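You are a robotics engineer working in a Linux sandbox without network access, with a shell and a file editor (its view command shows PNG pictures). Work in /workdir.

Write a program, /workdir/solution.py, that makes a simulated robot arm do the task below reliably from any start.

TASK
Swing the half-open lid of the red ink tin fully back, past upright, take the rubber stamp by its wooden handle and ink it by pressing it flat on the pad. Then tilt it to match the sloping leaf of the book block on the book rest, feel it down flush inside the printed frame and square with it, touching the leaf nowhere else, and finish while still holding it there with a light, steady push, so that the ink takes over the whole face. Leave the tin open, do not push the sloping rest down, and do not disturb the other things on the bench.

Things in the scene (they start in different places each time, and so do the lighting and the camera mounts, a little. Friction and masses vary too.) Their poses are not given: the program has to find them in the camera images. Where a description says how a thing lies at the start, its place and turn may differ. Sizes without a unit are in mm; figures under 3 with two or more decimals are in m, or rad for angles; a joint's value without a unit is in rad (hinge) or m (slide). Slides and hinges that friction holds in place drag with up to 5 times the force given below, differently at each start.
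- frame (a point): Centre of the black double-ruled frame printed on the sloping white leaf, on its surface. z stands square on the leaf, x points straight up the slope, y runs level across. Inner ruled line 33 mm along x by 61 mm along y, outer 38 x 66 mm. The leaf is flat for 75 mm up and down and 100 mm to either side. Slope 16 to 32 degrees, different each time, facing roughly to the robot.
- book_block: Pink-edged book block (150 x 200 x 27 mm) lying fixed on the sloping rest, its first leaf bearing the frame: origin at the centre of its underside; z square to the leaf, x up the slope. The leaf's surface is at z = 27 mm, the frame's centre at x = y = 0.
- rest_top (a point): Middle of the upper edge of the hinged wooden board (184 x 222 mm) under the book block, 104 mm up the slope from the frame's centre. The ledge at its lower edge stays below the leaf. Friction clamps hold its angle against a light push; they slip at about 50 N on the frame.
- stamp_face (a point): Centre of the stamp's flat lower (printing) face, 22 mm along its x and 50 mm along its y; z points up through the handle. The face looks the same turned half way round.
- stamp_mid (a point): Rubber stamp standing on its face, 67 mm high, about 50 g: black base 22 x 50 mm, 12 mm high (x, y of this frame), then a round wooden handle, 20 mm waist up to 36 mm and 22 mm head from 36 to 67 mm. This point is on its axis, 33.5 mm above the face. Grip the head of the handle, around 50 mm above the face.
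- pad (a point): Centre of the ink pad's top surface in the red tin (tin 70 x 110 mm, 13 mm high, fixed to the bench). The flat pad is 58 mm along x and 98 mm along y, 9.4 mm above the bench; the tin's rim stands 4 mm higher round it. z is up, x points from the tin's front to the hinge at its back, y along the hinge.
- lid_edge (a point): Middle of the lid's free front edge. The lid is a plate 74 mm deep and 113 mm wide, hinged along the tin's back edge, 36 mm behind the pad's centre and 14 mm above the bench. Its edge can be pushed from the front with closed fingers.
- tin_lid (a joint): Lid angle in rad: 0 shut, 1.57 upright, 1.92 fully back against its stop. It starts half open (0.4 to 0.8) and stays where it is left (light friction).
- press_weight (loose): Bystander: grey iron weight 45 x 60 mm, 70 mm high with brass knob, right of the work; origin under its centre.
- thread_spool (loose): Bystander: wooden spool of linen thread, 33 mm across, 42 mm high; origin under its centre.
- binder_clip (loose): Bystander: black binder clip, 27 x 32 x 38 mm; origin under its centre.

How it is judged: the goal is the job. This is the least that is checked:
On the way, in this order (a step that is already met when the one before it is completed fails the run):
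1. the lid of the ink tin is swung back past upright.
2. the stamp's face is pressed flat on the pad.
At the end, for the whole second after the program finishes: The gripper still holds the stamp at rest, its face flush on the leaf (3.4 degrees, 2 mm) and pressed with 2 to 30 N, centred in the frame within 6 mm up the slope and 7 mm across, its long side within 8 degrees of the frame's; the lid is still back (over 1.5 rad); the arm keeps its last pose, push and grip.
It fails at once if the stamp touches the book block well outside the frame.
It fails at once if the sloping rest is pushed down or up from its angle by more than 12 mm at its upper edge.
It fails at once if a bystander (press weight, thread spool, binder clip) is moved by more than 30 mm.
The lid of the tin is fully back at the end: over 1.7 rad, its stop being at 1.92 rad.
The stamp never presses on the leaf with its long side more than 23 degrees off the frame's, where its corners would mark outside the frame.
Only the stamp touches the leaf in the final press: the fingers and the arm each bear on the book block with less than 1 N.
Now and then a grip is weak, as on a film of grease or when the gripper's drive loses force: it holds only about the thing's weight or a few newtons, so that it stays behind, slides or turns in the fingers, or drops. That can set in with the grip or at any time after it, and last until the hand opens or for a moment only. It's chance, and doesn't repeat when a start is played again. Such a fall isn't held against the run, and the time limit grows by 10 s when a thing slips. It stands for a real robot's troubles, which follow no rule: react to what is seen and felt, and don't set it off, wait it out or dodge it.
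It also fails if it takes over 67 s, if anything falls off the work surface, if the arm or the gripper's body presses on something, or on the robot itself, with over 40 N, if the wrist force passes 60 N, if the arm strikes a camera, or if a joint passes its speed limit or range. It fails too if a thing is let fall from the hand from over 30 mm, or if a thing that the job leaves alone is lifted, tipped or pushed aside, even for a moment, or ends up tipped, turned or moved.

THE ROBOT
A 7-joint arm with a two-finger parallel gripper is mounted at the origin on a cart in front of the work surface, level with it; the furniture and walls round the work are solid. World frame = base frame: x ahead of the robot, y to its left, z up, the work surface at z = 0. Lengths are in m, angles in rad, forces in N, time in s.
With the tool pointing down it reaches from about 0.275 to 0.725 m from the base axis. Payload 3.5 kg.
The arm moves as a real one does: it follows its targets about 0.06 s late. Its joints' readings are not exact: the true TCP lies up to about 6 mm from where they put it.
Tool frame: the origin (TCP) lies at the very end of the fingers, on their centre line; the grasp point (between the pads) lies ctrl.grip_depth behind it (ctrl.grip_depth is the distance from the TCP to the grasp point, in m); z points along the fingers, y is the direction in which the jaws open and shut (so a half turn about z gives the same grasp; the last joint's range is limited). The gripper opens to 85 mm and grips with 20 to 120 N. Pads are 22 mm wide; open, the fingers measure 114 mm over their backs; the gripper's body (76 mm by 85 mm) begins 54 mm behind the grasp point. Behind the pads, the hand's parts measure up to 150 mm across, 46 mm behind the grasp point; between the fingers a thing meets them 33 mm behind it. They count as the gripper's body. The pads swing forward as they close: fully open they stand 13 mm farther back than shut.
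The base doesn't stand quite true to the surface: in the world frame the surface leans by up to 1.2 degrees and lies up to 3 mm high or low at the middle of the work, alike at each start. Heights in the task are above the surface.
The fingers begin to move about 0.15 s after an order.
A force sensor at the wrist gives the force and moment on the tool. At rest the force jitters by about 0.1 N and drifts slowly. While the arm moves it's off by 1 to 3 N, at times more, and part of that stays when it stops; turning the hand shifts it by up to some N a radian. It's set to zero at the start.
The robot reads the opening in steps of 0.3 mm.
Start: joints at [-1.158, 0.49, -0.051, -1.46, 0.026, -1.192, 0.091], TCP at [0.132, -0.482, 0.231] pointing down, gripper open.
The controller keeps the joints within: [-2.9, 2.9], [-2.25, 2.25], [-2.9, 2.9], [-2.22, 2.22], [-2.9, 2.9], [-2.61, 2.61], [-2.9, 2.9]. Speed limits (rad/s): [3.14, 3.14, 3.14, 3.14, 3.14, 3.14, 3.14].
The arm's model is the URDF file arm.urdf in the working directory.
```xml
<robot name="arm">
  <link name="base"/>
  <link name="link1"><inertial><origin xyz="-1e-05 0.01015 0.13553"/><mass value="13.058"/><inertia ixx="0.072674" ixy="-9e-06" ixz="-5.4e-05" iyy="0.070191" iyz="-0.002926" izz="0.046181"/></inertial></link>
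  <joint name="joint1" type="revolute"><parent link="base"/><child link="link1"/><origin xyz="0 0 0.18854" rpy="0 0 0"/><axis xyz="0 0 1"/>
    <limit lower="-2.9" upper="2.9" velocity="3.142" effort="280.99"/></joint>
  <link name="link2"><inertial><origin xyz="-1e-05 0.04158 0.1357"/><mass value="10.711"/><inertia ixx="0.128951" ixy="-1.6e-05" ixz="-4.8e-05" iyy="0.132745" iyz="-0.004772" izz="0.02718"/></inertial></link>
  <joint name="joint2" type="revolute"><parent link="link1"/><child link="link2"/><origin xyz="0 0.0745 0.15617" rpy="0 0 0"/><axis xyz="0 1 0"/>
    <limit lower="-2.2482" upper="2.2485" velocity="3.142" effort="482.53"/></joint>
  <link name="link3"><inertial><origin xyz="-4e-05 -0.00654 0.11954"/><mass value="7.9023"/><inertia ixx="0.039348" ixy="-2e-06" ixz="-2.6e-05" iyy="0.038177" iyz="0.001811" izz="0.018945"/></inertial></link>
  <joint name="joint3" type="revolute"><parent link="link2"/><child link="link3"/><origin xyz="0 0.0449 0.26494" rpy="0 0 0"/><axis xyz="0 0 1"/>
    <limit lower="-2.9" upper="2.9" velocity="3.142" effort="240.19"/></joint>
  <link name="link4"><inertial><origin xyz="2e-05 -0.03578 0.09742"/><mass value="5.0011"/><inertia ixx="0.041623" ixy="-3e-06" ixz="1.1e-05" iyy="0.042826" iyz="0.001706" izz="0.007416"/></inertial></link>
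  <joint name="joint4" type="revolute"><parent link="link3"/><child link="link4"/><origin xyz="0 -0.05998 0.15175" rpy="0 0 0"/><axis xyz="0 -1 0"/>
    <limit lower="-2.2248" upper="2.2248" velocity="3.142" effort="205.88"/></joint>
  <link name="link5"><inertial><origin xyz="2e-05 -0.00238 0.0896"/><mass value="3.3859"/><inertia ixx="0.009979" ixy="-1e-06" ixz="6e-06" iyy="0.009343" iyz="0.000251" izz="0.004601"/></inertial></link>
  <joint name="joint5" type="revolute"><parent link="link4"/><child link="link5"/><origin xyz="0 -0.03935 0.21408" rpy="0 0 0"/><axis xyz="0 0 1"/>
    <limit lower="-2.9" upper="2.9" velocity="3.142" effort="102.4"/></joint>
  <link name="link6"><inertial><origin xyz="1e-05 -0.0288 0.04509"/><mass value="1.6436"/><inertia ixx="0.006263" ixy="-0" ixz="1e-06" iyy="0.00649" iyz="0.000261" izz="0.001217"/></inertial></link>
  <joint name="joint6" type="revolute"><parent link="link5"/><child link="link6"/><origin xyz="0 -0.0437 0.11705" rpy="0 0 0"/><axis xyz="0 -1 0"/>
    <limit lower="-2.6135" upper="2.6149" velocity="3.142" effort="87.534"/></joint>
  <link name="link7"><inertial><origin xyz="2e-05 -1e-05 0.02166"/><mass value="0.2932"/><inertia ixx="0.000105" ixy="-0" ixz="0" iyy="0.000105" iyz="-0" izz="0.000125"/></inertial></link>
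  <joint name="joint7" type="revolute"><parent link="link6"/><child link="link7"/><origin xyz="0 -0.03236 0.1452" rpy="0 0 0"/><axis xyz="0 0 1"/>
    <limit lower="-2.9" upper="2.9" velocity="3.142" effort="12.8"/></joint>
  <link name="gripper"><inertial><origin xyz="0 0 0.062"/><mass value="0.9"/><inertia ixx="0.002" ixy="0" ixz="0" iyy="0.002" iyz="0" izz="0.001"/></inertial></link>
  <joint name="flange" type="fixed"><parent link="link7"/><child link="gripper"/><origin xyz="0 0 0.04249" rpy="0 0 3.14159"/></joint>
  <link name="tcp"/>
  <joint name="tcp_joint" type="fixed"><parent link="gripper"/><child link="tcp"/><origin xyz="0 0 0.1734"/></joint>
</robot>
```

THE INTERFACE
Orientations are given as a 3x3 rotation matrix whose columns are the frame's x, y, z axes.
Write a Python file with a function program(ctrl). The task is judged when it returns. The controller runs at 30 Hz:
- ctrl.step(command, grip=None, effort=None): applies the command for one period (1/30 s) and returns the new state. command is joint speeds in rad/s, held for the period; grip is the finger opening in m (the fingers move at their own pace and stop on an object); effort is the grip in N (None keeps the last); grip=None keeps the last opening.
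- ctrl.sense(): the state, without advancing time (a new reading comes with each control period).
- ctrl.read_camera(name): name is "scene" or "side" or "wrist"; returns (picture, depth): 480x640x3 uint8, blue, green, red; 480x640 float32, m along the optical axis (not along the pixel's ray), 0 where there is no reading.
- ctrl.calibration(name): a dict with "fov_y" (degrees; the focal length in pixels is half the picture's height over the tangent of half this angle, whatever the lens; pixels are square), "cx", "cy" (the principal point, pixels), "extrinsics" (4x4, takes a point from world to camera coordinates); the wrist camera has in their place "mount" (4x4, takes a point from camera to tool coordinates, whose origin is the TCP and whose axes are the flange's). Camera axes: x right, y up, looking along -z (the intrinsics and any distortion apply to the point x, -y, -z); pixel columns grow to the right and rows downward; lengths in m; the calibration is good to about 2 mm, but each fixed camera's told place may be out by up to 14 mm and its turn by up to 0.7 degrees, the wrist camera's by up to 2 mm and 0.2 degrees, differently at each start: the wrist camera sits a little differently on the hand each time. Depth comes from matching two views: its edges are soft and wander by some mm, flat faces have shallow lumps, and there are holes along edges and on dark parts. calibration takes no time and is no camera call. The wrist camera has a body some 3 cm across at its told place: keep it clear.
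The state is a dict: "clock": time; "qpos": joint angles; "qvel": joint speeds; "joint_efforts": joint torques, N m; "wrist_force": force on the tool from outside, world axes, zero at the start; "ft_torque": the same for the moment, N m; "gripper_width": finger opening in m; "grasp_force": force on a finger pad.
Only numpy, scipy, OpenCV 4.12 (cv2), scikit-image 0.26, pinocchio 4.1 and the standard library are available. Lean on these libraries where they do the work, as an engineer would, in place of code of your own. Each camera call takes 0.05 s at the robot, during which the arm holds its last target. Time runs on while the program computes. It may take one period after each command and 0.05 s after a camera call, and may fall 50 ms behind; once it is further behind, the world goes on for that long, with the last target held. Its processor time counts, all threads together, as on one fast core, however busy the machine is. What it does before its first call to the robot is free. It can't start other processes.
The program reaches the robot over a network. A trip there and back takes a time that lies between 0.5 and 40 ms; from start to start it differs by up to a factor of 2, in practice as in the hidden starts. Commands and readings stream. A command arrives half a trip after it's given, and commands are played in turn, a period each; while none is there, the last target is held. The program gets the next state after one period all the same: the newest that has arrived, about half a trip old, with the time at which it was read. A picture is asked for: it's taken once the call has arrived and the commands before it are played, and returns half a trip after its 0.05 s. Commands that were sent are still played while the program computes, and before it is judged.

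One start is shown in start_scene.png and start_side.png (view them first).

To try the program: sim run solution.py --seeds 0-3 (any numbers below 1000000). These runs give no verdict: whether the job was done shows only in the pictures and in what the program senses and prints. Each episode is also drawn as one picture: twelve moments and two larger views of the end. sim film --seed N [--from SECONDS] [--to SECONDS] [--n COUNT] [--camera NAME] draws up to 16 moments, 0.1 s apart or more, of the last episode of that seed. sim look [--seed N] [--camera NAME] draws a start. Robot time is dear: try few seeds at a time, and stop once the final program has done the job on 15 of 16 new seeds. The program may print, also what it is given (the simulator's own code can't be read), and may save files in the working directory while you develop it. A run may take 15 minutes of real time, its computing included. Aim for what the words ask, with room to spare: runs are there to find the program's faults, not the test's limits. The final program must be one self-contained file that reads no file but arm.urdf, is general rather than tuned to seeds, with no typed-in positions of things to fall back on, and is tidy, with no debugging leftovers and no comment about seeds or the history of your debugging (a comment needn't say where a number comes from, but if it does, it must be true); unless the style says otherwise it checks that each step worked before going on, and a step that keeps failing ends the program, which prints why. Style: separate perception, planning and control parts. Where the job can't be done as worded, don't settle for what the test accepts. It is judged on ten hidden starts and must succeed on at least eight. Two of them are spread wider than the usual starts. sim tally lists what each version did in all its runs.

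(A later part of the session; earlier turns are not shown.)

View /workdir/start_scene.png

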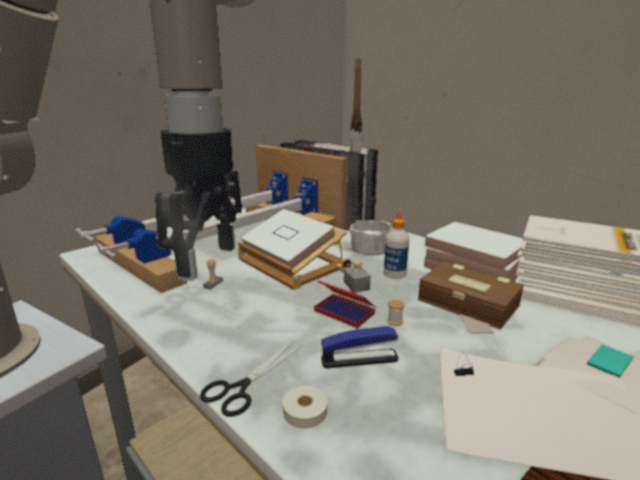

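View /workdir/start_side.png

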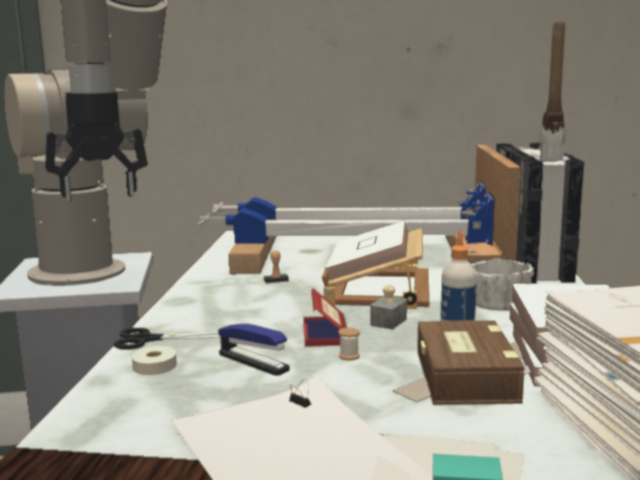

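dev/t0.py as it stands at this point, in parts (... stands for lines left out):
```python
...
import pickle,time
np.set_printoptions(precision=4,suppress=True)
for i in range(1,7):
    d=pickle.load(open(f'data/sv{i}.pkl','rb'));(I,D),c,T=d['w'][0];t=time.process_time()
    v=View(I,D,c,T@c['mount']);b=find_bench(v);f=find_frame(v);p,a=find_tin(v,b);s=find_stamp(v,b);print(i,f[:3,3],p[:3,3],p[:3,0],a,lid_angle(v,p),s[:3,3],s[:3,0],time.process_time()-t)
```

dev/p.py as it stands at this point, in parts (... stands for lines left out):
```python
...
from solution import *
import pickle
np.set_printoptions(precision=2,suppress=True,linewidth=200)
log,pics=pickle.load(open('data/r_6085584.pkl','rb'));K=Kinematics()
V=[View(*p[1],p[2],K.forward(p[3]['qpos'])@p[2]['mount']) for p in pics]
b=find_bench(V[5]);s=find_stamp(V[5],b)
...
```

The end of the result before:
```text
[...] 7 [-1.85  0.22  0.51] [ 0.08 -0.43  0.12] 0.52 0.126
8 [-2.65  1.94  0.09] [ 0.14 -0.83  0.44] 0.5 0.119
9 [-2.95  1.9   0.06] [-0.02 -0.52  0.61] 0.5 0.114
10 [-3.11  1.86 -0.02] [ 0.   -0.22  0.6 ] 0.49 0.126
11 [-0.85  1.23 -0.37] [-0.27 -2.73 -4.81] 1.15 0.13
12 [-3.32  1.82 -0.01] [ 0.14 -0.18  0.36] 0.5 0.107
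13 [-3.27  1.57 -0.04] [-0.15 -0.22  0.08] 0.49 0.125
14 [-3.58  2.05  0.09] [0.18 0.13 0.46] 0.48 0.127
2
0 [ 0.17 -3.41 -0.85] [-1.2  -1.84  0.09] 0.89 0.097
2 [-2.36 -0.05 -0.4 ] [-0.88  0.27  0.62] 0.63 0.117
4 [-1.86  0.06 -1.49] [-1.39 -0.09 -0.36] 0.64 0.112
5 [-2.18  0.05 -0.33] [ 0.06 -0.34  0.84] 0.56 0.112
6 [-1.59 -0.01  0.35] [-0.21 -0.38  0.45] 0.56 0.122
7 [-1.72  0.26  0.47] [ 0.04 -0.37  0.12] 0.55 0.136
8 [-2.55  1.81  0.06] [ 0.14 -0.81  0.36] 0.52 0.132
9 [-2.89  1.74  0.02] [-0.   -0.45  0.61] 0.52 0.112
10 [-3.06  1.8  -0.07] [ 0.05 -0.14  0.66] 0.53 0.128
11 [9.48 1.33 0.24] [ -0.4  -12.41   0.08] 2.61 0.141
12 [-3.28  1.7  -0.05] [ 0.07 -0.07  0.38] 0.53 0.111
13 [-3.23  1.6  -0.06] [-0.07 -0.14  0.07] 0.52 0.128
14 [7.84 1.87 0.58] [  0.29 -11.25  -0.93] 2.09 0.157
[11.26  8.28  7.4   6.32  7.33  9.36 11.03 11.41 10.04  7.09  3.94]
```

```bash
cd /workdir; cat > solution.py <<'E'
"""Open the ink tin, ink the rubber stamp and press it into the frame on the sloping leaf.

Four parts: perception (pictures to poses), planning (poses to joint paths), control (paths and
contact) and the job itself. Poses are 4x4 matrices in the world frame; units are m, rad, N and s.
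A "hold" is the tool's pose in the frame of the stamp's face.
"""
from itertools import product

import cv2
import numpy as np
import pinocchio as pin
from numpy.linalg import inv, norm
from scipy.interpolate import CubicSpline
from scipy.optimize import least_squares

cv2.setNumThreads(1)

DT = 1 / 30
UP = np.array([0.0, 0.0, 1.0])
POINT_DOWN = np.diag([1.0, -1.0, -1.0, 1.0])    # tool with its fingers along -z

FRAME_OUTLINE = np.array([0.039, 0.067])        # over the outside of the outer ruled line
LID_DEPTH, LID_WIDTH, LID_STOP = 0.074, 0.113, 1.92
PAD_HEIGHT = 0.0094
HINGE = np.array([0.036, 0.0, 0.014 - PAD_HEIGHT])      # in the pad's frame
BASE_HALF = np.array([0.011, 0.025, 0.006])
STAMP_HEIGHT, GRIP_HEIGHT = 0.067, 0.050
HANDLE_Z = np.array([12, 20, 28, 35, 40, 46, 52, 57, 62, 65, 67]) / 1000
HANDLE_RADIUS = np.array([10, 8.5, 7.3, 6.4, 7.2, 9.2, 10.8, 11.2, 10.2, 8, 5.5]) / 1000

PAD_HALF_WIDTH = 0.011      # of a finger pad
SENSOR_BEHIND_TCP = 0.216   # the wrist moment is about the origin of link 7
OPENING = 0.045
GRIP_FORCE = 60.0
PUSH = 10.0
ATTEMPTS = 6


class Failure(Exception):
    """The job cannot go on."""


class OutOfReach(Failure):
    """The arm cannot take a pose."""


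class Setback(Exception):
    """A step did not work, but can be tried again."""


# --------------------------------------------------------------------------------------------------
# Geometry
# --------------------------------------------------------------------------------------------------

def unit(v):
    return v / norm(v)


def pose(origin, z, x):
    """Pose with the given z axis and its x axis as near to x as it can be."""
    z = unit(z)
    y = unit(np.cross(z, x))
    T = np.eye(4)
    T[:3] = np.column_stack([np.cross(y, z), y, z, origin])
    return T


def shift(x=0.0, y=0.0, z=0.0):
    T = np.eye(4)
    T[:3, 3] = x, y, z
    return T


def turn(x=0.0, y=0.0, z=0.0):
    T = np.eye(4)
    T[:3, :3] = pin.exp3(np.array([x, y, z], float))
    return T


def apply(T, points):
    return points @ T[:3, :3].T + T[:3, 3]


def rotation_between(A, B):
    return pin.log3(A[:3, :3].T @ B[:3, :3])


def tilt_between(A, B):
    return np.arccos(np.clip(A[:3, 2] @ B[:3, 2], -1, 1))


def facing(T, direction):
    """T or T half turned about its z, whichever has its x axis along the direction."""
    return T if T[:3, 0] @ direction >= 0 else T @ turn(z=np.pi)


def box_distance(excess):
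    """Signed distance to a box, from how far a point lies beyond each pair of its faces."""
    return norm(np.maximum(excess, 0), axis=-1) + np.minimum(excess.max(axis=-1), 0)


def base_distance(p):
    return box_distance(np.abs(p - BASE_HALF[2] * UP) - BASE_HALF)


def handle_distance(p):
    z = p[:, 2]
    side = np.hypot(p[:, 0], p[:, 1]) - np.interp(z, HANDLE_Z, HANDLE_RADIUS)
    flare = np.interp(z, HANDLE_Z, np.gradient(HANDLE_RADIUS, HANDLE_Z))
    ends = np.maximum(HANDLE_Z[0] - z, z - STAMP_HEIGHT)
    return box_distance(np.column_stack([side / np.hypot(1, flare), ends]))


# --------------------------------------------------------------------------------------------------
# Perception
# --------------------------------------------------------------------------------------------------

def erode(mask, size):
    return cv2.erode(mask.astype(np.uint8), np.ones((size, size), np.uint8)) > 0


def blobs(mask, least):
    """Connected parts of a mask with at least so many pixels, the largest first."""
    _, labels, stats, _ = cv2.connectedComponentsWithStats(mask.astype(np.uint8))
    areas = stats[1:, cv2.CC_STAT_AREA]
    return (labels == i + 1 for i in np.argsort(-areas) if areas[i] >= least)


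def thin(points, most):
    return points[::1 + len(points) // most].astype(float)


def white_balanced(picture):
    """The picture scaled so that its pale parts (bench, paper) come out mid grey."""
    sample = picture[::8, ::8].reshape(-1, 3).astype(float)
    value = sample.max(axis=1)
    pale = (sample.min(axis=1) > 0.65 * value) & (value > 0.6 * np.percentile(value, 90))
    white = np.median(sample[pale], axis=0) if pale.sum() > 50 else np.full(3, 128.0)
    return cv2.transform(picture, np.diag(128 / white))


class View:
    """One colour and depth picture, with a world point and a colour class for each pixel."""

    def __init__(self, picture, depth, calibration, tool=None):
        self.depth, self.tool = depth, tool
        self.camera = inv(calibration["extrinsics"]) if tool is None else tool @ calibration["mount"]
        rows, columns = depth.shape
        self.focal = rows / 2 / np.tan(np.radians(calibration["fov_y"]) / 2)
        self.centre = np.array([calibration["cx"], calibration["cy"]])
        u = ((np.arange(columns) - self.centre[0]) / self.focal).astype(np.float32)
        v = ((self.centre[1] - np.arange(rows)) / self.focal).astype(np.float32)
        self.points = cv2.transform(cv2.merge([depth * u, depth * v[:, None], -depth]), self.camera[:3])

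        self.valid = depth > 0
        self.scenery = self.valid       # readings that are not of the robot's own hand
        if tool is not None:
            x, _, z = cv2.split(self.points_in(tool))
            hand = self.valid & (((np.abs(x) < 0.025) & (z < 0.003)) | (z < -0.04))
            self.scenery = self.valid & erode(~hand, 9)

        self.picture = white_balanced(picture)
        hue, saturation, value = cv2.split(cv2.cvtColor(self.picture, cv2.COLOR_BGR2HSV))
        blue, _, red = cv2.split(cv2.blur(self.picture, (3, 3)).astype(np.int16))
        self.red = ((hue < 5) | (hue > 168)) & (saturation > 110) & (value > 25)
        self.wood = (hue >= 5) & (hue < 24) & (saturation > 70) & (red - blue > 14)
        self.black = (value < 80) & (np.abs(red - blue) < 11)
        self.pale = (value > 90) & (saturation < 50)

    def points_in(self, T):
        return cv2.transform(self.points, inv(T)[:3])

    def on_plane(self, pixels, plane):
        """Where the rays of the pixels meet the xy plane of a pose."""
        xy = (pixels - self.centre) * [1, -1] / self.focal
        rays = np.column_stack([xy, -np.ones(len(xy))]) @ self.camera[:3, :3].T
        eye, normal = self.camera[:3, 3], plane[:3, 2]
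        return eye + rays * ((plane[:3, 3] - eye) @ normal / (rays @ normal))[:, None]

    def sees_through(self, points):
        """For each point, whether the camera reads something well behind it."""
        p = apply(inv(self.camera), points)
        pixels = np.rint(self.centre + self.focal * p[:, :2] * [1, -1] / -p[:, 2:]).astype(int)
        u, v = np.clip(pixels, 0, np.array(self.depth.shape[::-1]) - 1).T
        return self.depth[v, u] > 0.004 - p[:, 2]

    def smooth(self):
        """Pixels away from jumps in depth, where the readings blur."""
        filled = cv2.medianBlur(self.depth, 3)
        return cv2.morphologyEx(filled, cv2.MORPH_GRADIENT, np.ones((3, 3), np.uint8)) < 0.01


def fit_plane(points, tolerance=0.002):
    """The plane that most of the points lie on, as a pose with z upward."""
    points = thin(points, 2000)
    if len(points) < 30:
        raise Failure("too few depth readings to fit a plane")
    triples = points[np.random.default_rng(0).integers(len(points), size=(60, 3))]
    normals = np.cross(triples[:, 1] - triples[:, 0], triples[:, 2] - triples[:, 0])
    offsets = np.sum(normals * triples[:, 0], axis=1)
    near = np.abs(points @ normals.T - offsets) < tolerance * norm(normals, axis=1)
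    inside = near[:, near.sum(axis=0).argmax()]
    for _ in range(3):
        centre = points[inside].mean(axis=0)
        normal = np.linalg.eigh(np.cov(points[inside].T))[1][:, 0]
        inside = np.abs((points - centre) @ normal) < tolerance
    return pose(centre, normal * np.sign(normal[2]), [1, 0, 0])


def fit_rectangle(points, plane):
    """Pose (x along the short side) and size of the least rectangle round points on a plane."""
    flat = apply(inv(plane), points)[:, :2]
    centre, size, angle = cv2.minAreaRect((flat * 1000).astype(np.float32))
    angle = np.radians(angle) + (np.pi / 2 if size[0] > size[1] else 0)
    return plane @ shift(*np.array(centre) / 1000) @ turn(z=angle), np.sort(size) / 1000


def find_work_area(views):
    """A point on the bench between the red tin and the sloping leaf, from the fixed cameras."""
    tins, leaves = [], []
    for view in views:
        x, y, z = cv2.split(view.points)
        near = view.valid & (np.hypot(x, y) > 0.25) & (np.hypot(x, y) < 0.8) & (z > -0.02) & (z < 0.19)
        along_rows, along_columns = np.gradient(cv2.blur(view.points, (7, 7)), axis=(0, 1))
        normals = np.cross(along_rows[near], along_columns[near])
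        slope = np.zeros(near.shape)
        slope[near] = np.arctan2(norm(normals[:, :2], axis=1), np.abs(normals[:, 2]))
        leaf = erode(near & view.pale & (z > 0.05) & (slope > 0.17) & (slope < 0.7), 3)
        for found, mask in ((tins, near & view.red & (z < 0.09)), (leaves, leaf)):
            blob = next(blobs(mask, 60), None)
            if blob is not None:
                found.append(np.median(view.points[blob], axis=0))
    places = [found[0] for found in (tins, leaves) if found]
    if not places:
        raise Failure("the fixed cameras show neither the tin nor the leaf")
    return np.mean(places, axis=0) * [1, 1, 0]


def find_bench(view):
    return fit_plane(view.points[view.scenery & (np.abs(view.points[..., 2]) < 0.02)])


def find_frame(view):
    """Pose of the printed frame, or None."""
    grey = cv2.cvtColor(view.picture, cv2.COLOR_BGR2GRAY)
    paper = cv2.morphologyEx(grey, cv2.MORPH_CLOSE, np.ones((21, 21), np.uint8))
    ink = (grey < 0.6 * paper).astype(np.uint8)
    outlines = cv2.findContours(ink, cv2.RETR_LIST, cv2.CHAIN_APPROX_NONE)[0]
    for outline in sorted(outlines, key=cv2.contourArea, reverse=True):
        area, hull = cv2.contourArea(outline), cv2.convexHull(outline)
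        if area < 800:
            break
        middle = outline.mean(axis=0)
        around = cv2.fillConvexPoly(np.zeros_like(ink), (middle + 2.2 * (hull - middle)).astype(np.int32), 1)
        readings = view.points[(around > 0) & view.scenery]
        if area < 0.9 * cv2.contourArea(hull) or len(readings) < area:
            continue
        leaf = fit_plane(readings)
        frame, size = fit_rectangle(view.on_plane(outline[:, 0], leaf), leaf)
        if 0.15 < np.arccos(leaf[2, 2]) < 0.75 and np.abs(size - FRAME_OUTLINE).max() < 0.005:
            return facing(frame, UP)
    return None


def find_pad(view, bench):
    """Pose of the ink pad, worked out from the half-open red lid above it, or None."""
    height = view.points_in(bench)[..., 2]
    red = view.red & view.scenery
    for blob in blobs(red & (height > 0.017) & (height < 0.09), 400):
        lid = fit_plane(view.points[blob])
        on_lid = red & (np.abs(view.points_in(lid)[..., 2]) < 0.003) & (height > 0.011)
        on_lid = ~erode(~erode(on_lid, 3), 3)
        on_lid = max(blobs(on_lid, 300), key=lambda part: np.count_nonzero(part & blob), default=blob)
        lid, size = fit_rectangle(view.on_plane(np.argwhere(on_lid)[:, ::-1], lid), lid)
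        if np.abs(size - [LID_DEPTH, LID_WIDTH]).max() < 0.01:
            lid = facing(lid, -bench[:3, 2])
            hinge = apply(lid, np.array([LID_DEPTH / 2, 0, -0.002]))
            pad = pose(hinge, bench[:3, 2], np.cross(lid[:3, 1], bench[:3, 2])) @ shift(*-HINGE)
            return pad @ shift(z=PAD_HEIGHT - apply(inv(bench), pad[:3, 3])[2])
    return None


def measure_lid(view, pad):
    """The lid's angle, from the readings within the space that it sweeps."""
    x, y, z = cv2.split(view.points_in(pad @ shift(*HINGE)))
    radius = np.hypot(x, z)
    lid = view.scenery & (np.abs(y) < 0.045) & (z > 0.012) & (radius > 0.035) & (radius < LID_DEPTH)
    if lid.sum() < 200:
        raise Failure("the lid is not in view")
    return float(np.median(np.arctan2(z[lid], -x[lid])))


class StampFitter:
    """Fits the stamp's shape to the wood-coloured and the black readings of a view."""

    INSIDE = np.array([[x, y, 0.006] for x in (-0.007, 0.007) for y in (-0.02, -0.012, 0.012, 0.02)]
                      + [[0, 0, z] for z in (0.02, 0.03, 0.04, 0.05, 0.06)])

    def __init__(self, view):
        self.view = view
        self.wood_mask = erode(view.wood, 3) & view.valid & view.smooth()
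        self.wood = view.points[self.wood_mask]
        self.black = view.points[erode(view.black, 3) & view.scenery]

    def guesses(self, handle):
        """Rough poses for a patch of the handle: standing, or lying either way along the patch."""
        centre = handle.mean(axis=0)
        along = np.linalg.eigh(np.cov(handle.T))[1][:, 2]
        behind = centre + 0.005 * unit(centre - self.view.camera[:3, 3])
        for axis in (UP, along, -along):
            top = np.percentile((handle - behind) @ axis, 98)
            stamp = pose(behind + axis * (top - STAMP_HEIGHT), axis, np.cross(axis, [0.6, 0.8, 0]))
            p = apply(inv(stamp), self.black)
            p = p[(np.hypot(p[:, 0], p[:, 1]) < 0.03) & (p[:, 2] > -0.006) & (p[:, 2] < 0.018), :2]
            if len(p) > 20:
                short = np.linalg.eigh(p.T @ p)[1][:, 0]
                yield stamp @ turn(z=np.arctan2(short[1], short[0]))

    def refine(self, stamp):
        """The fitted pose and the area of the readings on it; the area is 0 unless it is the stamp."""
        parts = ((self.wood, handle_distance), (self.black, base_distance))
        parts = [(p[norm(p - stamp[:3, 3], axis=1) < 0.09], distance) for p, distance in parts]

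        def near(limit):
            return [p[np.abs(distance(apply(inv(stamp), p))) < limit] for p, distance in parts]

        def moved(x):       # mm of shift, and mm of travel 30 mm from the stamp's middle
            return stamp @ shift(*x[:3] / 1000 + 0.03 * UP) @ turn(*x[3:] / 30) @ shift(z=-0.03)

        def misfit(x):
            to_stamp = inv(moved(x))
            return 1000 * np.concatenate([handle_distance(apply(to_stamp, handle)),
                                          base_distance(apply(to_stamp, base))])

        for limit, loss in ((0.009, "soft_l1"), (0.004, "cauchy")):
            handle, base = (thin(p, 300) for p in near(limit))
            if min(len(handle), len(base)) < 20:
                return stamp, 0.0
            stamp = moved(least_squares(misfit, np.zeros(6), loss=loss, ftol=1e-3, max_nfev=15).x)

        pixel_area = (norm(stamp[:3, 3] - self.view.camera[:3, 3]) / self.view.focal) ** 2
        areas = [len(p) * pixel_area for p in near(0.0015)]
        close_by = sum(len(p) * pixel_area for p in near(0.005))
        hollow = self.view.sees_through(apply(stamp, self.INSIDE)).sum() > 1
        if hollow or min(areas) < 80e-6 or sum(areas) < 0.75 * close_by:
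            return stamp, 0.0
        return stamp, sum(areas)

    def best(self, guesses):
        stamp, area = max(map(self.refine, guesses), key=lambda fit: fit[1], default=(None, 0.0))
        return stamp if area > 0 else None


def find_stamp(view):
    """Pose of the stamp's face, however the stamp stands or lies, or None."""
    fitter = StampFitter(view)
    guesses = []
    for blob in blobs(fitter.wood_mask, 80):
        patch = thin(view.points[blob], 500)
        if np.percentile(norm(patch - patch.mean(axis=0), axis=1), 95) < 0.038:
            guesses.extend(fitter.guesses(patch))
    return fitter.best(guesses)


def find_held_stamp(view, expected):
    """Pose of the stamp between the fingers, or None."""
    fitter = StampFitter(view)
    p = apply(inv(view.tool), fitter.wood)
    handle = fitter.wood[(np.abs(p[:, 1]) < 0.014) & (np.hypot(p[:, 0], p[:, 2] + 0.01) < 0.05)]
    if len(handle) < 200:
        return None
    stamp = fitter.best([expected, *fitter.guesses(thin(handle, 500))])
    return None if stamp is None else facing(stamp, expected[:3, 0])


def raised_points(view, bench):
    """Readings of the things that stand on the bench."""
    points = view.points[view.scenery & view.smooth()][::5].astype(float)
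    return points[apply(inv(bench), points)[:, 2] > 0.005]


# --------------------------------------------------------------------------------------------------
# Planning
# --------------------------------------------------------------------------------------------------

class Kinematics:
    def __init__(self):
        self.model = pin.buildModelFromUrdf("arm.urdf")
        self.data = self.model.createData()
        self.tcp = self.model.getFrameId("tcp")
        self.upper = self.model.upperPositionLimit - 0.04
        self.lower = self.model.lowerPositionLimit + 0.04
        self.upper[3] = -0.2    # the elbow stays bent, and up

    def forward(self, q):
        pin.framesForwardKinematics(self.model, self.data, q)
        return self.data.oMf[self.tcp].homogeneous

    def inverse(self, T, q, tidy=0.0):
        """Joints near q for a tool pose; tidy draws the arm's two roll joints towards zero."""
        for count in range(50):
            now = self.forward(q)
            error = np.concatenate([T[:3, 3] - now[:3, 3], now[:3, :3] @ rotation_between(now, T)])
            if np.abs(error).max() < 2e-6:
                break
            J = pin.computeFrameJacobian(self.model, self.data, q, self.tcp, pin.LOCAL_WORLD_ALIGNED)
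            pull = -tidy * (count < 15) * q * [0, 0, 1, 0, 0.2, 0, 0]
            step = pull + J.T @ np.linalg.solve(J @ J.T + 1e-5 * np.eye(6), error - J @ pull)
            q = np.clip(q + step * min(1, 0.4 / np.abs(step).max()), self.lower, self.upper)
        if np.abs(error).max() > 5e-4:
            raise OutOfReach("a pose is out of the arm's reach")
        return q

    def posture(self, T):
        """The arm's natural, elbow-up joints for a tool pose."""
        wrist = apply(T, -0.36 * UP)
        q = np.array([np.arctan2(wrist[1], wrist[0]), 0.6, 0, -1.5, 0, -0.8, 0])
        relative = self.forward(q)[:3, :3].T @ T[:3, :3]
        q[6] = np.arctan2(relative[1, 0] - relative[0, 1], relative[0, 0] + relative[1, 1])
        return self.inverse(T, np.clip(q, self.lower, self.upper), tidy=0.5)

    def within_reach(self, T):
        """T, drawn towards the middle of the arm's reach as far as that is needed."""
        outward = unit(T[:3, 3] * [1, 1, 0]) * np.sign(0.55 - norm(apply(T, -0.36 * UP)[:2]))
        for distance in np.arange(0, 0.2, 0.015):
            moved = shift(*outward * distance) @ T
            try:
                self.posture(moved)
                return moved
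            except OutOfReach:
                continue
        raise OutOfReach("a viewpoint or waypoint is out of the arm's reach")

    def through(self, q, poses):
        """Joint path from q through closely spaced tool poses."""
        path = [q]
        for T in poses:
            path.append(self.inverse(T, path[-1]))
        return np.array(path)

    def straight(self, q, goal):
        start = self.forward(q)
        travel, rotation = goal[:3, 3] - start[:3, 3], rotation_between(start, goal)
        return self.through(q, [shift(*travel * s) @ start @ turn(*rotation * s) for s in np.arange(1, 9) / 8])


class Obstacles:
    """The bench and the points seen on it, and how far the hand keeps from them."""

    CORNERS = np.array(list(product((-1, 1), repeat=3)))

    def __init__(self, bench, mount):
        self.bench, self.mount = bench, mount
        self.points = np.zeros((0, 3))

    def add(self, points):
        points = np.vstack([points, self.points])
        self.points = points[np.unique(np.floor(points / 0.005) @ [1e6, 1e3, 1], return_index=True)[1]]

    def remove_stamp(self, stamp):
        p = apply(inv(stamp), self.points)
        self.points = self.points[np.minimum(base_distance(p), handle_distance(p)) > 0.007]

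    def add_stamp(self, stamp):
        base = (self.CORNERS + UP) * BASE_HALF
        handle = np.array(list(product((-0.008, 0.008), (-0.008, 0.008), np.linspace(0.02, STAMP_HEIGHT, 5))))
        self.add(apply(stamp, np.vstack([base, handle])))

    def remove_tin(self, pad):
        p = apply(inv(pad), self.points)
        self.points = self.points[(np.abs(p[:, 0] - 0.012) > 0.058) | (np.abs(p[:, 1]) > 0.064)]

    def add_tin(self, pad, angle):
        across = np.linspace(-LID_WIDTH / 2, LID_WIDTH / 2, 15)
        plate = np.array(list(product(np.linspace(-LID_DEPTH, 0, 11), across, [0.0])))
        rim = plate[(np.abs(plate[:, 0] + LID_DEPTH / 2) > 0.035) | (np.abs(plate[:, 1]) > 0.055)]
        hinge = pad @ shift(*HINGE)
        self.add(np.vstack([apply(hinge @ turn(y=angle), plate), apply(hinge, rim),
                            apply(pad, plate + [LID_DEPTH / 2, 0, 0])]))

    def clearance(self, tool, opening, hold=None):
        """Least distance from the hand, and from the stamp if a hold is given, to anything else."""
        boxes = [(tool @ shift(z=-0.02), (PAD_HALF_WIDTH, opening / 2 + 0.009, 0.02)),      # pads
                 (tool @ shift(z=-0.038), (0.016, opening / 2 + 0.02, 0.022)),              # fingers
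                 (tool @ shift(z=-0.085), (0.02, 0.058 + opening / 5, 0.03)),               # links
                 (tool @ shift(z=-0.145), (0.04, 0.043, 0.072)),                            # body
                 (tool @ shift(z=-0.32), (0.07, 0.07, 0.11)),                               # wrist
                 (tool @ self.mount, (0.022, 0.022, 0.022))]                                # camera
        if hold is not None:
            boxes.append((tool @ inv(hold) @ shift(z=BASE_HALF[2]), BASE_HALF))
        least = 0.05
        for T, half in boxes:
            corners = apply(T, self.CORNERS * half)
            least = min(least, apply(inv(self.bench), corners)[:, 2].min())
            points = self.points[self.points[:, 2] > corners[:, 2].min() - least]
            if len(points):
                least = min(least, box_distance(np.abs(apply(inv(T), points)) - half).min())
        return least


class Planner:
    def __init__(self, kinematics, mount, grip_depth):
        self.kin, self.mount, self.grip_depth = kinematics, mount, grip_depth
        self.obstacles = Obstacles(np.eye(4), mount)

    def viewpoint(self, target, distance, lean=0.0):
        """Tool pose with the target's origin mid-picture, the fingers leaning along its x."""
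        on_axis = apply(self.mount, -distance * UP)
        return self.kin.within_reach(target @ turn(y=-lean) @ POINT_DOWN @ shift(*-on_axis))

    def view_from_above(self, point, distance):
        return self.viewpoint(pose(point, UP, point), distance, lean=0.2)

    def route(self, q, goal, opening, hold=None):
        """Joint paths up, across and down to a tool pose, as low as is clear of everything."""
        start = self.kin.forward(q)
        lowest = min(start[2, 3], goal[2, 3])
        for level in lowest + np.arange(0, 0.3, 0.015):
            try:
                up = [self.kin.straight(q, self._raised(start, level))] if level > start[2, 3] else []
                arrival = self.kin.posture(self._raised(goal, level))
                down = [self.kin.straight(arrival, goal)] if level > goal[2, 3] else []
            except OutOfReach:
                continue
            across = np.linspace(up[0][-1] if up else q, arrival, 16)
            if all(self.obstacles.clearance(self.kin.forward(p), opening, hold) > 0.018 for p in across):
                return up + [across] + down
        raise Failure("there is no clear way for the hand")

    def _raised(self, T, level):
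        return self.kin.within_reach(shift(z=level - T[2, 3]) @ T) if level > T[2, 3] else T

    def _choose(self, what, options, wanted, least):
        """The first option with the wanted clearance, or else the roomiest, that the arm can do.

        An option is (result, opening, the tool poses that it passes in turn).
        """
        scored = [(min(wanted, *(self.obstacles.clearance(T, opening) for T in poses)), result, poses)
                  for result, opening, poses in options]
        for room, result, poses in sorted(scored, key=lambda option: -option[0]):
            if room < least:
                break
            try:
                self.kin.through(self.kin.posture(poses[0]), poses[1:])
                return result
            except OutOfReach:
                continue
        raise Failure(f"there is no room or reach to {what}")

    def lid_push(self, pad, angle):
        """The tool's pose as a function of the lid's angle, for pushing its edge with shut fingers."""
        def pusher(lean, aside):
            def at(a, gap=0.0):
                overlap = np.interp(a, [0.4, 1.4], [0.014, 0.011])
                z = LID_DEPTH * np.sin(a) - overlap
                at_edge, at_plate = overlap * np.tan(lean) - LID_DEPTH * np.cos(a), -z / np.tan(a)
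                corner = shift(min(at_edge, at_plate) - gap if a > 1 else at_edge - gap, aside, z)
                return pad @ shift(*HINGE) @ corner @ turn(y=-lean) @ shift(x=-PAD_HALF_WIDTH) @ POINT_DOWN
            return at

        pushers = [pusher(lean, aside) for lean in (0.3, 0.15, 0.0, -0.12) for aside in (0, 0.03, -0.03)]
        sweep = np.linspace(angle - 0.12, LID_STOP + 0.1, 6)
        options = [(at, 0.0, [at(sweep[0], 0.012), *map(at, sweep)]) for at in pushers]
        return self._choose("push the lid", options, 0.012, 0.003)

    def upright_grasp(self, stamp):
        """Tool pose on the head of the standing stamp, if possible with the jaws along its base."""
        stamp = facing(stamp, stamp[:3, 3]) @ shift(z=GRIP_HEIGHT - self.grip_depth)
        tools = [stamp @ turn(z=np.radians(yaw)) @ POINT_DOWN for yaw in sorted(range(-90, 91, 15), key=abs)]
        options = [(T, OPENING, [T @ shift(z=-0.045), T]) for T in tools]
        return self._choose("grip the stamp", options, 0.012, 0.002)

    def fallen_grasp(self, stamp, places):
        """Tool pose on the fallen stamp, slanted so that the stamp can then be stood up."""
        tilt = np.arccos(stamp[2, 2])
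        head = pose(apply(stamp, 0.048 * UP), stamp[:3, 2], UP)
        options = []
        for slant in sorted(np.radians(np.arange(0, 81, 10)), key=lambda s: max(s, abs(tilt - s))):
            if abs(tilt - slant) > 1.0:
                continue
            for spin in (0, np.pi):
                deepest = head @ turn(y=slant) @ turn(z=spin) @ POINT_DOWN
                tools = (deepest @ shift(z=depth) for depth in np.arange(0.012, -0.003, -0.002))
                tool = next((T for T in tools if self.obstacles.clearance(T, OPENING) > 0.0025), None)
                if tool is not None and self._can_stand(inv(stamp) @ tool, places):
                    options.append((tool, OPENING, [tool @ shift(z=-0.045), tool]))
            if len(options) >= 6:
                break
        return self._choose("grip the fallen stamp", options, 0.002, 0.002)

    def standing_place(self, hold, places):
        """Pose for the stamp's face at one of the places, turned to suit the hold."""
        yaws = np.radians(sorted(range(-180, 180, 20), key=lambda yaw: abs(np.sin(np.radians(yaw)))))
        faces = [place @ turn(z=yaw) for place in places for yaw in yaws]
        options = [(face, OPENING, [face @ shift(z=0.03) @ hold, face @ hold, face @ hold @ shift(z=-0.045)])
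                   for face in faces]
        return self._choose("stand the stamp up", options, 0.012, 0.004)

    def _can_stand(self, hold, places):
        try:
            self.standing_place(hold, places)
            return True
        except Failure:
            return False


# --------------------------------------------------------------------------------------------------
# Control
# --------------------------------------------------------------------------------------------------

class Arm:
    """Sends joint paths and contact moves to the robot and watches the force and the grip."""

    def __init__(self, ctrl, kinematics):
        self.ctrl, self.kin = ctrl, kinematics
        self.state = ctrl.sense()
        self.q = np.array(self.state["qpos"])       # the joints' target
        self.opening = self.state["gripper_width"]
        self.carrying = False
        self.readings_at_rest = 0

    @property
    def tool(self):
        return self.kin.forward(self.q)

    @property
    def has_stamp(self):
        return self.carrying and self.state["gripper_width"] > 0.008

    @property
    def grips_firmly(self):
        return self.has_stamp and self.state["grasp_force"] > GRIP_FORCE / 2

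    def step(self, q):
        speed = (q - self.q) / DT
        speed *= min(1, 2.4 / (np.abs(speed).max() + 1e-9))
        self.q = self.q + speed * DT
        self.state = self.ctrl.step(speed, grip=self.opening, effort=GRIP_FORCE)

    def step_to(self, T):
        self.step(self.kin.inverse(T, self.q))

    def wait(self, seconds):
        for _ in range(round(seconds / DT)):
            self.step(self.q)

    def follow(self, path, speed=0.3, most_force=15.0):
        """Run along a joint path; brake if the hand meets something or loses the stamp."""
        tips = np.array([self.kin.forward(q)[:3, 3] for q in path])
        pieces = len(path) - 1
        seconds = 0.3 + max(norm(np.diff(tips, axis=0), axis=1).sum() / speed,
                            pieces * np.abs(np.diff(path, axis=0)).max() / 1.2)
        curve = CubicSpline(np.linspace(0, 1, len(path)), path)
        initial = norm(self.state["wrist_force"])
        t, pace, trouble = 0.0, 1.0, None
        while t < 1 and pace > 0.1:
            t = min(1.0, t + pace * DT / seconds)
            self.step(curve(t ** 3 * (10 - 15 * t + 6 * t * t)))
            if norm(self.state["wrist_force"]) > initial + most_force:
                raise Setback("the hand met something on its way")
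            if self.carrying and not self.has_stamp:
                trouble, pace = "the stamp left the fingers", pace * 0.6
        if trouble:
            raise Setback(trouble)

    def move(self, goal, speed=0.2, most_force=15.0):
        self.follow(self.kin.straight(self.q, goal), speed, most_force)

    def set_fingers(self, opening):
        """Open or shut the fingers and wait until they have stopped."""
        self.opening, self.carrying = opening, False
        self.wait(0.3)
        for _ in range(30):
            before = self.state["gripper_width"]
            self.wait(2 * DT)
            if abs(self.state["gripper_width"] - before) < 0.0005:
                break

    def look(self, in_contact=False):
        self.wait(0.2)
        picture, depth = self.ctrl.read_camera("wrist")
        self.state = self.ctrl.sense()
        if not in_contact:      # the target is only known from the readings, so average them
            self.readings_at_rest += 1
            self.q = self.q + (self.state["qpos"] - self.q) / self.readings_at_rest
        return View(picture, depth, self.ctrl.calibration("wrist"), self.kin.forward(self.state["qpos"]))

    def wrench(self):
        return np.concatenate([self.state["wrist_force"], self.state["ft_torque"]])

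    def mean_wrench(self, seconds):
        samples = []
        for _ in range(round(seconds / DT)):
            self.step(self.q)
            samples.append(self.wrench())
        return np.mean(samples, axis=0)


class Contact:
    """Feels the held stamp down on a surface. Made while the face hangs just above it."""

    def __init__(self, arm, hold):
        self.arm, self.hold = arm, hold
        self.face = arm.tool @ inv(hold)
        arm.wait(0.15)
        self.zero = arm.mean_wrench(0.3)

    def load(self, wrench):
        """The push on the face, and its centre as a share of the face's half width and length."""
        force, moment = np.split(wrench - self.zero, 2)
        tool = self.arm.kin.forward(self.arm.state["qpos"])
        lever = (tool @ inv(self.hold))[:3, 3] - apply(tool, -SENSOR_BEHIND_TCP * UP)
        mx, my, _ = self.face[:3, :3].T @ (moment - np.cross(lever, force))
        push = force @ self.face[:3, 2]
        return push, np.array([-my, mx]) / max(push, 2.0) / BASE_HALF[:2]

    def _advance(self, speed, roll=0.0, pitch=0.0):
        self.face = self.face @ shift(z=-speed * DT) @ turn(roll * DT, pitch * DT)
        self.arm.step_to(self.face @ self.hold)
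        if not self.arm.has_stamp:
            raise Setback("the stamp left the fingers")

    def push_until(self, force, speed, travel):
        """Go down until the face bears the force; False if it does not within the travel."""
        for _ in range(round(travel / speed / DT)):
            if self.load(self.arm.wrench())[0] >= force:
                return True
            self._advance(speed)
        return False

    def level(self):
        """Yield to the moment on the face until the push bears near its middle."""
        wrench = self.arm.mean_wrench(0.3)
        push, centre = self.load(wrench)
        print("  level from", round(push, 1), centre.round(2))
        if np.abs(centre).max() < 0.4:
            return
        for k in range(round(3.0 / DT)):
            wrench += 0.25 * (self.arm.wrench() - wrench)
            push, centre = self.load(wrench)
            if push > PUSH / 2 and np.abs(centre).max() < 0.25:
                break
            pitch, roll = 0.012 * np.clip(2 * centre, -1, 1) * [-1, 1] * (push > PUSH / 3)
            self._advance(np.clip(0.0003 * (PUSH - push), -0.002, 0.002), roll, pitch)
        print("  levelled in", k, round(push, 1), centre.round(2))

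    def hold_steady(self, seconds):
        """Trim the push until it stays light and steady with the arm at rest; return it."""
        for _ in range(4):
            if not self.push_until(0.85 * PUSH, 0.002, 0.004):
                break
            for _ in range(30):
                if self.load(self.arm.wrench())[0] > 1.7 * PUSH:
                    self._advance(-0.002)
            self.arm.wait(0.15)
            first, last = (self.load(self.arm.mean_wrench(seconds / 2)) for _ in range(2))
            print("  steady", round(first[0], 1), round(last[0], 1), last[1].round(2))
            if 0.7 * PUSH < last[0] < 2 * PUSH and abs(last[0] - first[0]) < 1:
                return last[0]
        raise Setback("the stamp does not bear a steady push")


# --------------------------------------------------------------------------------------------------
# The job
# --------------------------------------------------------------------------------------------------

class Job:
    def __init__(self, ctrl):
        kinematics = Kinematics()
        self.ctrl = ctrl
        self.planner = Planner(kinematics, ctrl.calibration("wrist")["mount"], ctrl.grip_depth)
        self.obstacles = self.planner.obstacles
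        self.arm = Arm(ctrl, kinematics)
        self.bench = self.frame = self.pad = None
        self.stamp = None       # where the stamp was last seen out of the hand
        self.home = None        # where it stood at first
        self.hold = None        # None while the hand is empty
        self.seen_hold = None   # the hold as the camera first measured it

    def run(self):
        self.survey()
        self.open_lid()
        for _ in range(ATTEMPTS):
            try:
                if self.hold is not None:
                    self.put_down()
                self.locate_stamp()
                if tilt_between(self.stamp, self.bench) > np.radians(5):
                    self.pick_up_fallen()
                    continue
                self.take_stamp()
                self.ink()
                self.print_in_frame()
                return
            except Setback as setback:
                self.report(f"{setback}; trying again")
        raise Failure(f"the stamp was not printed in {ATTEMPTS} attempts")

    def report(self, text):
        print(f"{self.arm.state['clock']:5.1f} s  {text}")

    def go(self, goal):
        opening = max(self.arm.opening, self.arm.state["gripper_width"])
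        for path in self.planner.route(self.arm.q, goal, opening, self.hold):
            self.arm.follow(path)

    def look_from(self, viewpoint):
        self.go(viewpoint)
        return self.arm.look()

    def views_around(self, point):
        """Wide views of the bench: over the point, then to each side of it, then nearer and farther."""
        for angle, scale in ((0, 1), (-0.3, 1), (0.3, 1), (0, 0.7), (0, 1.25)):
            yield self.look_from(self.planner.view_from_above(scale * apply(turn(z=angle), point), 0.58))

    def survey(self):
        fixed = [View(*self.ctrl.read_camera(name), self.ctrl.calibration(name)) for name in ("scene", "side")]
        found = {"frame": None, "tin": None, "stamp": None}
        for view in self.views_around(find_work_area(fixed)):
            self.bench = self.obstacles.bench = find_bench(view)
            self.obstacles.add(raised_points(view, self.bench))
            seen = {"frame": find_frame(view), "tin": find_pad(view, self.bench), "stamp": find_stamp(view)}
            found.update((name, T) for name, T in seen.items() if T is not None)
            missing = [name for name, T in found.items() if T is None]
            if not missing:
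                break
        else:
            raise Failure("could not find the " + " and the ".join(missing))
        self.pad, self.stamp = found["tin"], found["stamp"]
        self.home = pose(self.stamp[:3, 3], self.bench[:3, 2], self.pad[:3, 0])

        view = self.look_from(self.planner.viewpoint(found["frame"], 0.27))
        self.frame = find_frame(view)
        if self.frame is None:
            raise Failure("the frame is not there on a closer look")
        self.obstacles.add(raised_points(view, self.bench))
        self.report(f"found all; the leaf slopes {np.degrees(tilt_between(self.frame, self.bench)):.1f} degrees")

    def open_lid(self):
        arm = self.arm
        view = self.look_from(self.planner.viewpoint(self.pad @ shift(z=0.03), 0.28, lean=0.1))
        self.pad = find_pad(view, find_bench(view))
        if self.pad is None:
            raise Failure("the tin is not there on a closer look")
        self.obstacles.add(raised_points(view, self.bench))
        angle = measure_lid(view, self.pad) - 0.04      # its top was seen, which lies above the hinge
        for _ in range(3):
            self.obstacles.remove_tin(self.pad)
            pusher = self.planner.lid_push(self.pad, angle)
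            self.obstacles.add_tin(self.pad, angle)
            arm.opening = 0.0
            self.go(pusher(angle - 0.12, 0.012))
            try:
                self.swing_lid(pusher, angle - 0.12)
            except Setback as setback:
                self.report(f"{setback} while pushing the lid")
            arm.move(arm.tool @ shift(x=-0.025))
            arm.move(shift(z=max(0.02, 0.11 - arm.tool[2, 3])) @ arm.tool)
            arm.opening = OPENING
            view = self.look_from(self.planner.viewpoint(self.pad @ shift(0.02, 0, 0.03), 0.27, lean=0.35))
            angle = measure_lid(view, self.pad)
            self.obstacles.remove_tin(self.pad)
            self.obstacles.add_tin(self.pad, angle)
            self.report(f"the lid stands at {angle:.2f} rad")
            if angle > LID_STOP - 0.08:
                return
        raise Failure("the lid does not stay back")

    def swing_lid(self, pusher, start):
        """Carry the lid's edge round its arc, then feel for the stop."""
        arm, nearly = self.arm, LID_STOP - 0.12
        arm.move(pusher(start), speed=0.05)
        arm.follow(arm.kin.through(arm.q, map(pusher, np.linspace(start, nearly, 16)[1:])), 0.06, 25.0)
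        zero = arm.mean_wrench(0.2)[:3]
        for angle in np.arange(nearly, LID_STOP + 0.15, 0.006):
            arm.step_to(pusher(angle))
            if (zero - arm.state["wrist_force"]) @ self.pad[:3, 0] > 2.5:
                break

    def locate_stamp(self):
        """Take a close look at the stamp, and search for it if it is not where it was last."""
        def closely():
            middle = apply(self.stamp, STAMP_HEIGHT / 2 * UP)
            return self.look_from(self.planner.view_from_above(middle, 0.27))

        view = closely()
        stamp = find_stamp(view)
        if stamp is None or norm(stamp[:3, 3] - self.stamp[:3, 3]) > 0.05:
            wide = map(find_stamp, self.views_around(self.stamp[:3, 3] * [1, 1, 0]))
            self.stamp = stamp if stamp is not None else next((T for T in wide if T is not None), None)
            if self.stamp is None:
                raise Failure("the stamp cannot be found")
            view = closely()
            stamp = find_stamp(view)
            if stamp is None:
                raise Setback("the stamp is not there on a closer look")
        self.obstacles.add(raised_points(view, self.bench))
        self.obstacles.remove_stamp(stamp)
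        self.stamp = stamp

    def grip(self, tool):
        """Take the stamp with the tool at the pose, and check that it is firmly held."""
        arm = self.arm
        self.obstacles.add_stamp(self.stamp)
        try:
            self.go(tool @ shift(z=-0.045))
        finally:
            self.obstacles.remove_stamp(self.stamp)
        arm.move(tool, speed=0.08, most_force=8.0)
        arm.set_fingers(0.0)
        arm.carrying = True
        self.hold = inv(self.stamp) @ tool
        self.hold = self.seen_hold = self.measure_hold()
        if not arm.grips_firmly:
            raise Setback("the grip is weak")

    def measure_hold(self, in_contact=True):
        view = self.arm.look(in_contact)
        stamp = find_held_stamp(view, view.tool @ inv(self.hold)) if self.arm.has_stamp else None
        if stamp is None:
            raise Setback("the stamp is not seen between the fingers")
        return inv(stamp) @ view.tool

    def check_hold(self, in_contact=False):
        """Make sure that the stamp has not moved in the fingers since it was gripped."""
        change = self.seen_hold @ inv(self.measure_hold(in_contact))
        slid, turned = norm(change[:3, 3]), norm(rotation_between(np.eye(4), change))
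        print("  hold change", (change[:3, 3] * 1e3).round(1), np.degrees(rotation_between(np.eye(4), change)).round(1))
        if slid > 0.0025 or turned > np.radians(2.5):
            raise Setback(f"the stamp slipped {1000 * slid:.0f} mm and {np.degrees(turned):.0f} degrees")
        if not self.arm.grips_firmly:
            raise Setback("the grip is weak")

    def take_stamp(self):
        self.stamp = pose(self.stamp[:3, 3], self.bench[:3, 2], self.stamp[:3, 0])
        self.grip(self.planner.upright_grasp(self.stamp))
        # The stamp still stands flat, which tells its tilt in the hand better than the camera does.
        tool = self.arm.kin.forward(self.arm.state["qpos"])
        seen = tool @ inv(self.hold)
        self.hold = inv(pose(seen[:3, 3], self.bench[:3, 2], seen[:3, 0])) @ tool
        print("  hold", (inv(self.hold)[:3, 3] * 1e3).round(1), np.degrees(rotation_between(self.hold, self.seen_hold)).round(1))
        self.report("holding the stamp")

    def pick_up_fallen(self):
        self.report("the stamp has fallen over; standing it up")
        self.grip(self.planner.fallen_grasp(self.stamp, (self.pad, self.home)))

    def put_down(self):
        """Stand the stamp up and let go of it, so that it can be gripped afresh."""
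        arm = self.arm
        if arm.has_stamp:
            try:
                self.hold = self.measure_hold()
            except Setback as setback:
                self.report(f"{setback}; going by its last known place")
        face = arm.tool @ inv(self.hold)
        resting = tilt_between(face, self.bench) < np.radians(5) and any(
            norm(face[:3, 3] - T[:3, 3]) < 0.03 and apply(inv(T), face[:3, 3])[2] < 0.003
            for T in (self.pad, self.home))
        if arm.has_stamp and not resting:
            if norm(face[:3, 3] - self.frame[:3, 3]) < 0.025:
                arm.move(shift(*0.025 * self.frame[:3, 2]) @ arm.tool)
            face = self.planner.standing_place(self.hold, (self.pad, self.home))
            self.go(face @ shift(z=0.025) @ self.hold)
            self.hold = self.measure_hold(in_contact=False)
            arm.move(face @ shift(z=0.005) @ self.hold, speed=0.08)
            Contact(arm, self.hold).push_until(1.5, 0.006, 0.009)
        self.stamp, self.hold = face, None
        arm.set_fingers(OPENING)
        arm.move(arm.kin.within_reach(arm.tool @ shift(z=-0.05)))
        self.report("the hand is free again")

    def press(self, surface):
        """Bring the face over the surface, square with it, and feel it down until it is pushed on."""
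        face = max((surface, surface @ turn(z=np.pi)), key=lambda T: (T @ self.hold)[:3, 0] @ surface[:3, 3])
        self.go(face @ shift(z=0.03) @ self.hold)
        self.check_hold()
        self.arm.move(face @ shift(z=0.006) @ self.hold, speed=0.08, most_force=8.0)
        contact = Contact(self.arm, self.hold)
        if not contact.push_until(2.0, 0.006, 0.012):
            raise Setback("the stamp bears no push")
        self.arm.wait(0.15)
        if not contact.push_until(0.85 * PUSH, 0.002, 0.004):
            raise Setback("the stamp gives way under the push")
        contact.level()
        return contact

    def ink(self):
        push = self.press(self.pad).hold_steady(0.5)
        self.check_hold(in_contact=True)
        self.report(f"inked with {push:.1f} N")

    def print_in_frame(self):
        contact = self.press(self.frame)
        push = contact.hold_steady(0.8)
        self.check_hold(in_contact=True)
        face = facing(self.arm.kin.forward(self.arm.state["qpos"]) @ inv(self.hold), self.frame[:3, 0])
        off, askew = apply(inv(self.frame), face[:3, 3]), norm(rotation_between(self.frame, face))
        if norm(off) > 0.004 or askew > np.radians(2.5):
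            raise Setback("the stamp does not sit true in the frame")
        if contact.load(self.arm.mean_wrench(0.1))[0] < 0.6 * PUSH:
            raise Setback("the push has faded")
        self.report(f"printing with {push:.1f} N, {1000 * norm(off[:2]):.1f} mm off the frame's centre "
                    f"and {np.degrees(askew):.1f} degrees askew")


def program(ctrl):
    job = Job(ctrl)
    try:
        job.run()
    except (Failure, Setback) as reason:
        job.report(f"stopped: {reason}")
E
cat > dev/t0.py <<'E'
import sys;sys.path.insert(0,'.')
from solution import *
import pickle,time
np.set_printoptions(precision=4,suppress=True,linewidth=200)
for i in range(1,7):
    d=pickle.load(open(f'data/sv{i}.pkl','rb'))
    t=time.process_time();F=[View(*d[n][0],d[n][1]) for n in('scene','side')];print(i,find_work_area(F),find_work_area(F[1:]),time.process_time()-t)
    for (I,D),c,T in d['w']:
        t=time.process_time()
        v=View(I,D,c,T);b=find_bench(v);f=find_frame(v);p=find_pad(v,b);s=find_stamp(v);r=raised_points(v,b)
        print('  ',*[None if x is None else x[:3,3] for x in(f,p,s)],None if s is None else (s[:3,0],np.degrees(tilt_between(s,b)).round(1)),len(r),r[:,2].max().round(3),round(time.process_time()-t,2))
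log,pics=pickle.load(open('data/r_6085584.pkl','rb'));K=Kinematics();hold=shift(z=.0313)@POINT_DOWN
for p in pics[8:]:
    v=View(*p[1],p[2],K.forward(p[3]['qpos']));g=v.tool@inv(hold);t=time.process_time();s=find_held_stamp(v,g);print((inv(g)@s)[:3,3]*1e3,np.degrees(rotation_between(g,s)),time.process_time()-t)
E
python3 dev/t0.py
```

```text
1 [ 0.49   -0.3432  0.    ] [ 0.507  -0.3584  0.    ] 0.10182574
   [ 0.5783 -0.2196  0.093 ] [ 0.4099 -0.4372  0.0085] [ 0.383  -0.3119 -0.0019] (array([ 0.949 ,  0.3152, -0.0062]), np.float64(0.5)) 16630 0.121 0.1
   [ 0.5782 -0.2192  0.0943] None None None 28098 0.122 0.1
   None [ 0.4084 -0.4352  0.0088] [ 0.3828 -0.3094 -0.0015] (array([ 0.928 ,  0.3723, -0.0131]), np.float64(0.8)) 11460 0.086 0.06
   None None [ 0.3842 -0.3099 -0.0012] (array([ 0.9679,  0.2513, -0.0047]), np.float64(0.6)) 7936 0.071 0.06
2 [ 0.4255 -0.3058  0.    ] [ 0.4611 -0.3246  0.    ] 0.11257905399999979
   [ 0.5643 -0.2662  0.0921] [ 0.3055 -0.3187  0.0115] [ 0.4051 -0.3525  0.0006] (array([ 0.5827, -0.8126,  0.0043]), np.float64(0.5)) 16081 0.116 0.11
   [ 0.5642 -0.2656  0.0929] None None None 26802 0.117 0.05
   None [ 0.3043 -0.3176  0.0112] [ 0.4042 -0.3502  0.0004] (array([ 0.6758, -0.737 , -0.0142]), np.float64(0.6)) 13243 0.089 0.08
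   None [ 0.3049 -0.3169  0.0114] [ 0.4056 -0.351   0.0008] (array([ 0.6671, -0.7448, -0.0133]), np.float64(0.6)) 10797 0.069 0.08
3 [ 0.502  -0.2348  0.    ] [ 0.5935 -0.2972  0.    ] 0.08897809399999979
   [ 0.6047 -0.2403  0.0969] [ 0.4361 -0.2134  0.0061] [ 0.513  -0.4888 -0.0024] (array([ 0.9353,  0.3499, -0.0525]), np.float64(2.5)) 14881 0.131 0.11
   [ 0.6053 -0.2397  0.0983] [ 0.4366 -0.2131  0.0074] None None 27759 0.132 0.04
   None None None None 8625 0.084 0.05
   None [ 0.4353 -0.212   0.0064] None None 7089 0.065 0.04
4 [ 0.5026 -0.3339  0.    ] [ 0.5165 -0.1657  0.    ] 0.07263179799999975
   [ 0.6023 -0.2417  0.097 ] [ 0.4394 -0.4094  0.008 ] [ 0.4807 -0.2029 -0.0042] (array([ 0.6214, -0.7835, -0.0057]), np.float64(0.7)) 15243 0.132 0.09
   [ 0.6025 -0.2407  0.0983] None [ 0.4805 -0.2024 -0.0031] (array([ 0.6219, -0.7831,  0.0031]), np.float64(0.3)) 27335 0.132 0.06
   None [ 0.4386 -0.4078  0.0078] None None 9771 0.085 0.04
   None None [ 0.4808 -0.2025 -0.0035] (array([ 0.5869, -0.8096,  0.0018]), np.float64(0.2)) 6303 0.065 0.06
5 [ 0.4577 -0.3011  0.    ] [ 0.4633 -0.3197  0.    ] 0.07294718799999966
   [ 0.5716 -0.2762  0.0902] [ 0.3648 -0.3095  0.0096] [ 0.4672 -0.5045 -0.    ] (array([ 0.9538, -0.2993, -0.0253]), np.float64(1.4)) 15737 0.114 0.08
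   [ 0.5718 -0.2751  0.0915] None None None 26618 0.114 0.04
   None [ 0.364  -0.3076  0.0091] [ 0.4677 -0.503  -0.0005] (array([ 0.9824, -0.1865, -0.0134]), np.float64(0.3)) 12725 0.088 0.06
   None [ 0.3638 -0.3077  0.0096] None None 8656 0.067 0.04
6 [ 0.5063 -0.3109  0.    ] [ 0.5213 -0.3428  0.    ] 0.060564092999999986
   [ 0.594  -0.2309  0.105 ] [ 0.4264 -0.3804  0.0101] [ 0.3417 -0.247   0.0002] (array([ 0.0462,  0.9988, -0.0162]), np.float64(0.7)) 15499 0.145 0.08
   [ 0.5939 -0.2304  0.106 ] None None None 28390 0.146 0.1
   None [ 0.4253 -0.3785  0.0101] [ 0.3415 -0.2447  0.0007] (array([0.0976, 0.9952, 0.0091]), np.float64(1.0)) 9605 0.088 0.07
   None None [ 0.3426 -0.2454  0.0007] (array([ 0.138 ,  0.9904, -0.0064]), np.float64(0.1)) 7578 0.069 0.05
[-2.7434  1.9375  0.0468] [ 0.2001 -0.6001  0.3227] 0.05545283099999976
[-2.9841  1.9747  0.0465] [ 0.2922 -0.3028  0.4844] 0.06179226400000015
[-3.0956  1.7899  0.0142] [-0.062  -0.1563  0.7001] 0.05784674199999973
[-3.2073  2.1083  0.1237] [ 0.2409 -0.0829  0.1749] 0.05719868200000011
[-3.392   1.9906  0.0131] [0.2264 0.1276 0.2482] 0.08376982199999983
[-3.4096  1.7735  0.0556] [-0.0263 -0.0268  0.0303] 0.07966985099999979
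[-3.6323  1.6353  0.1868] [-0.0496  0.3112  0.3375] 0.09424680600000013
```

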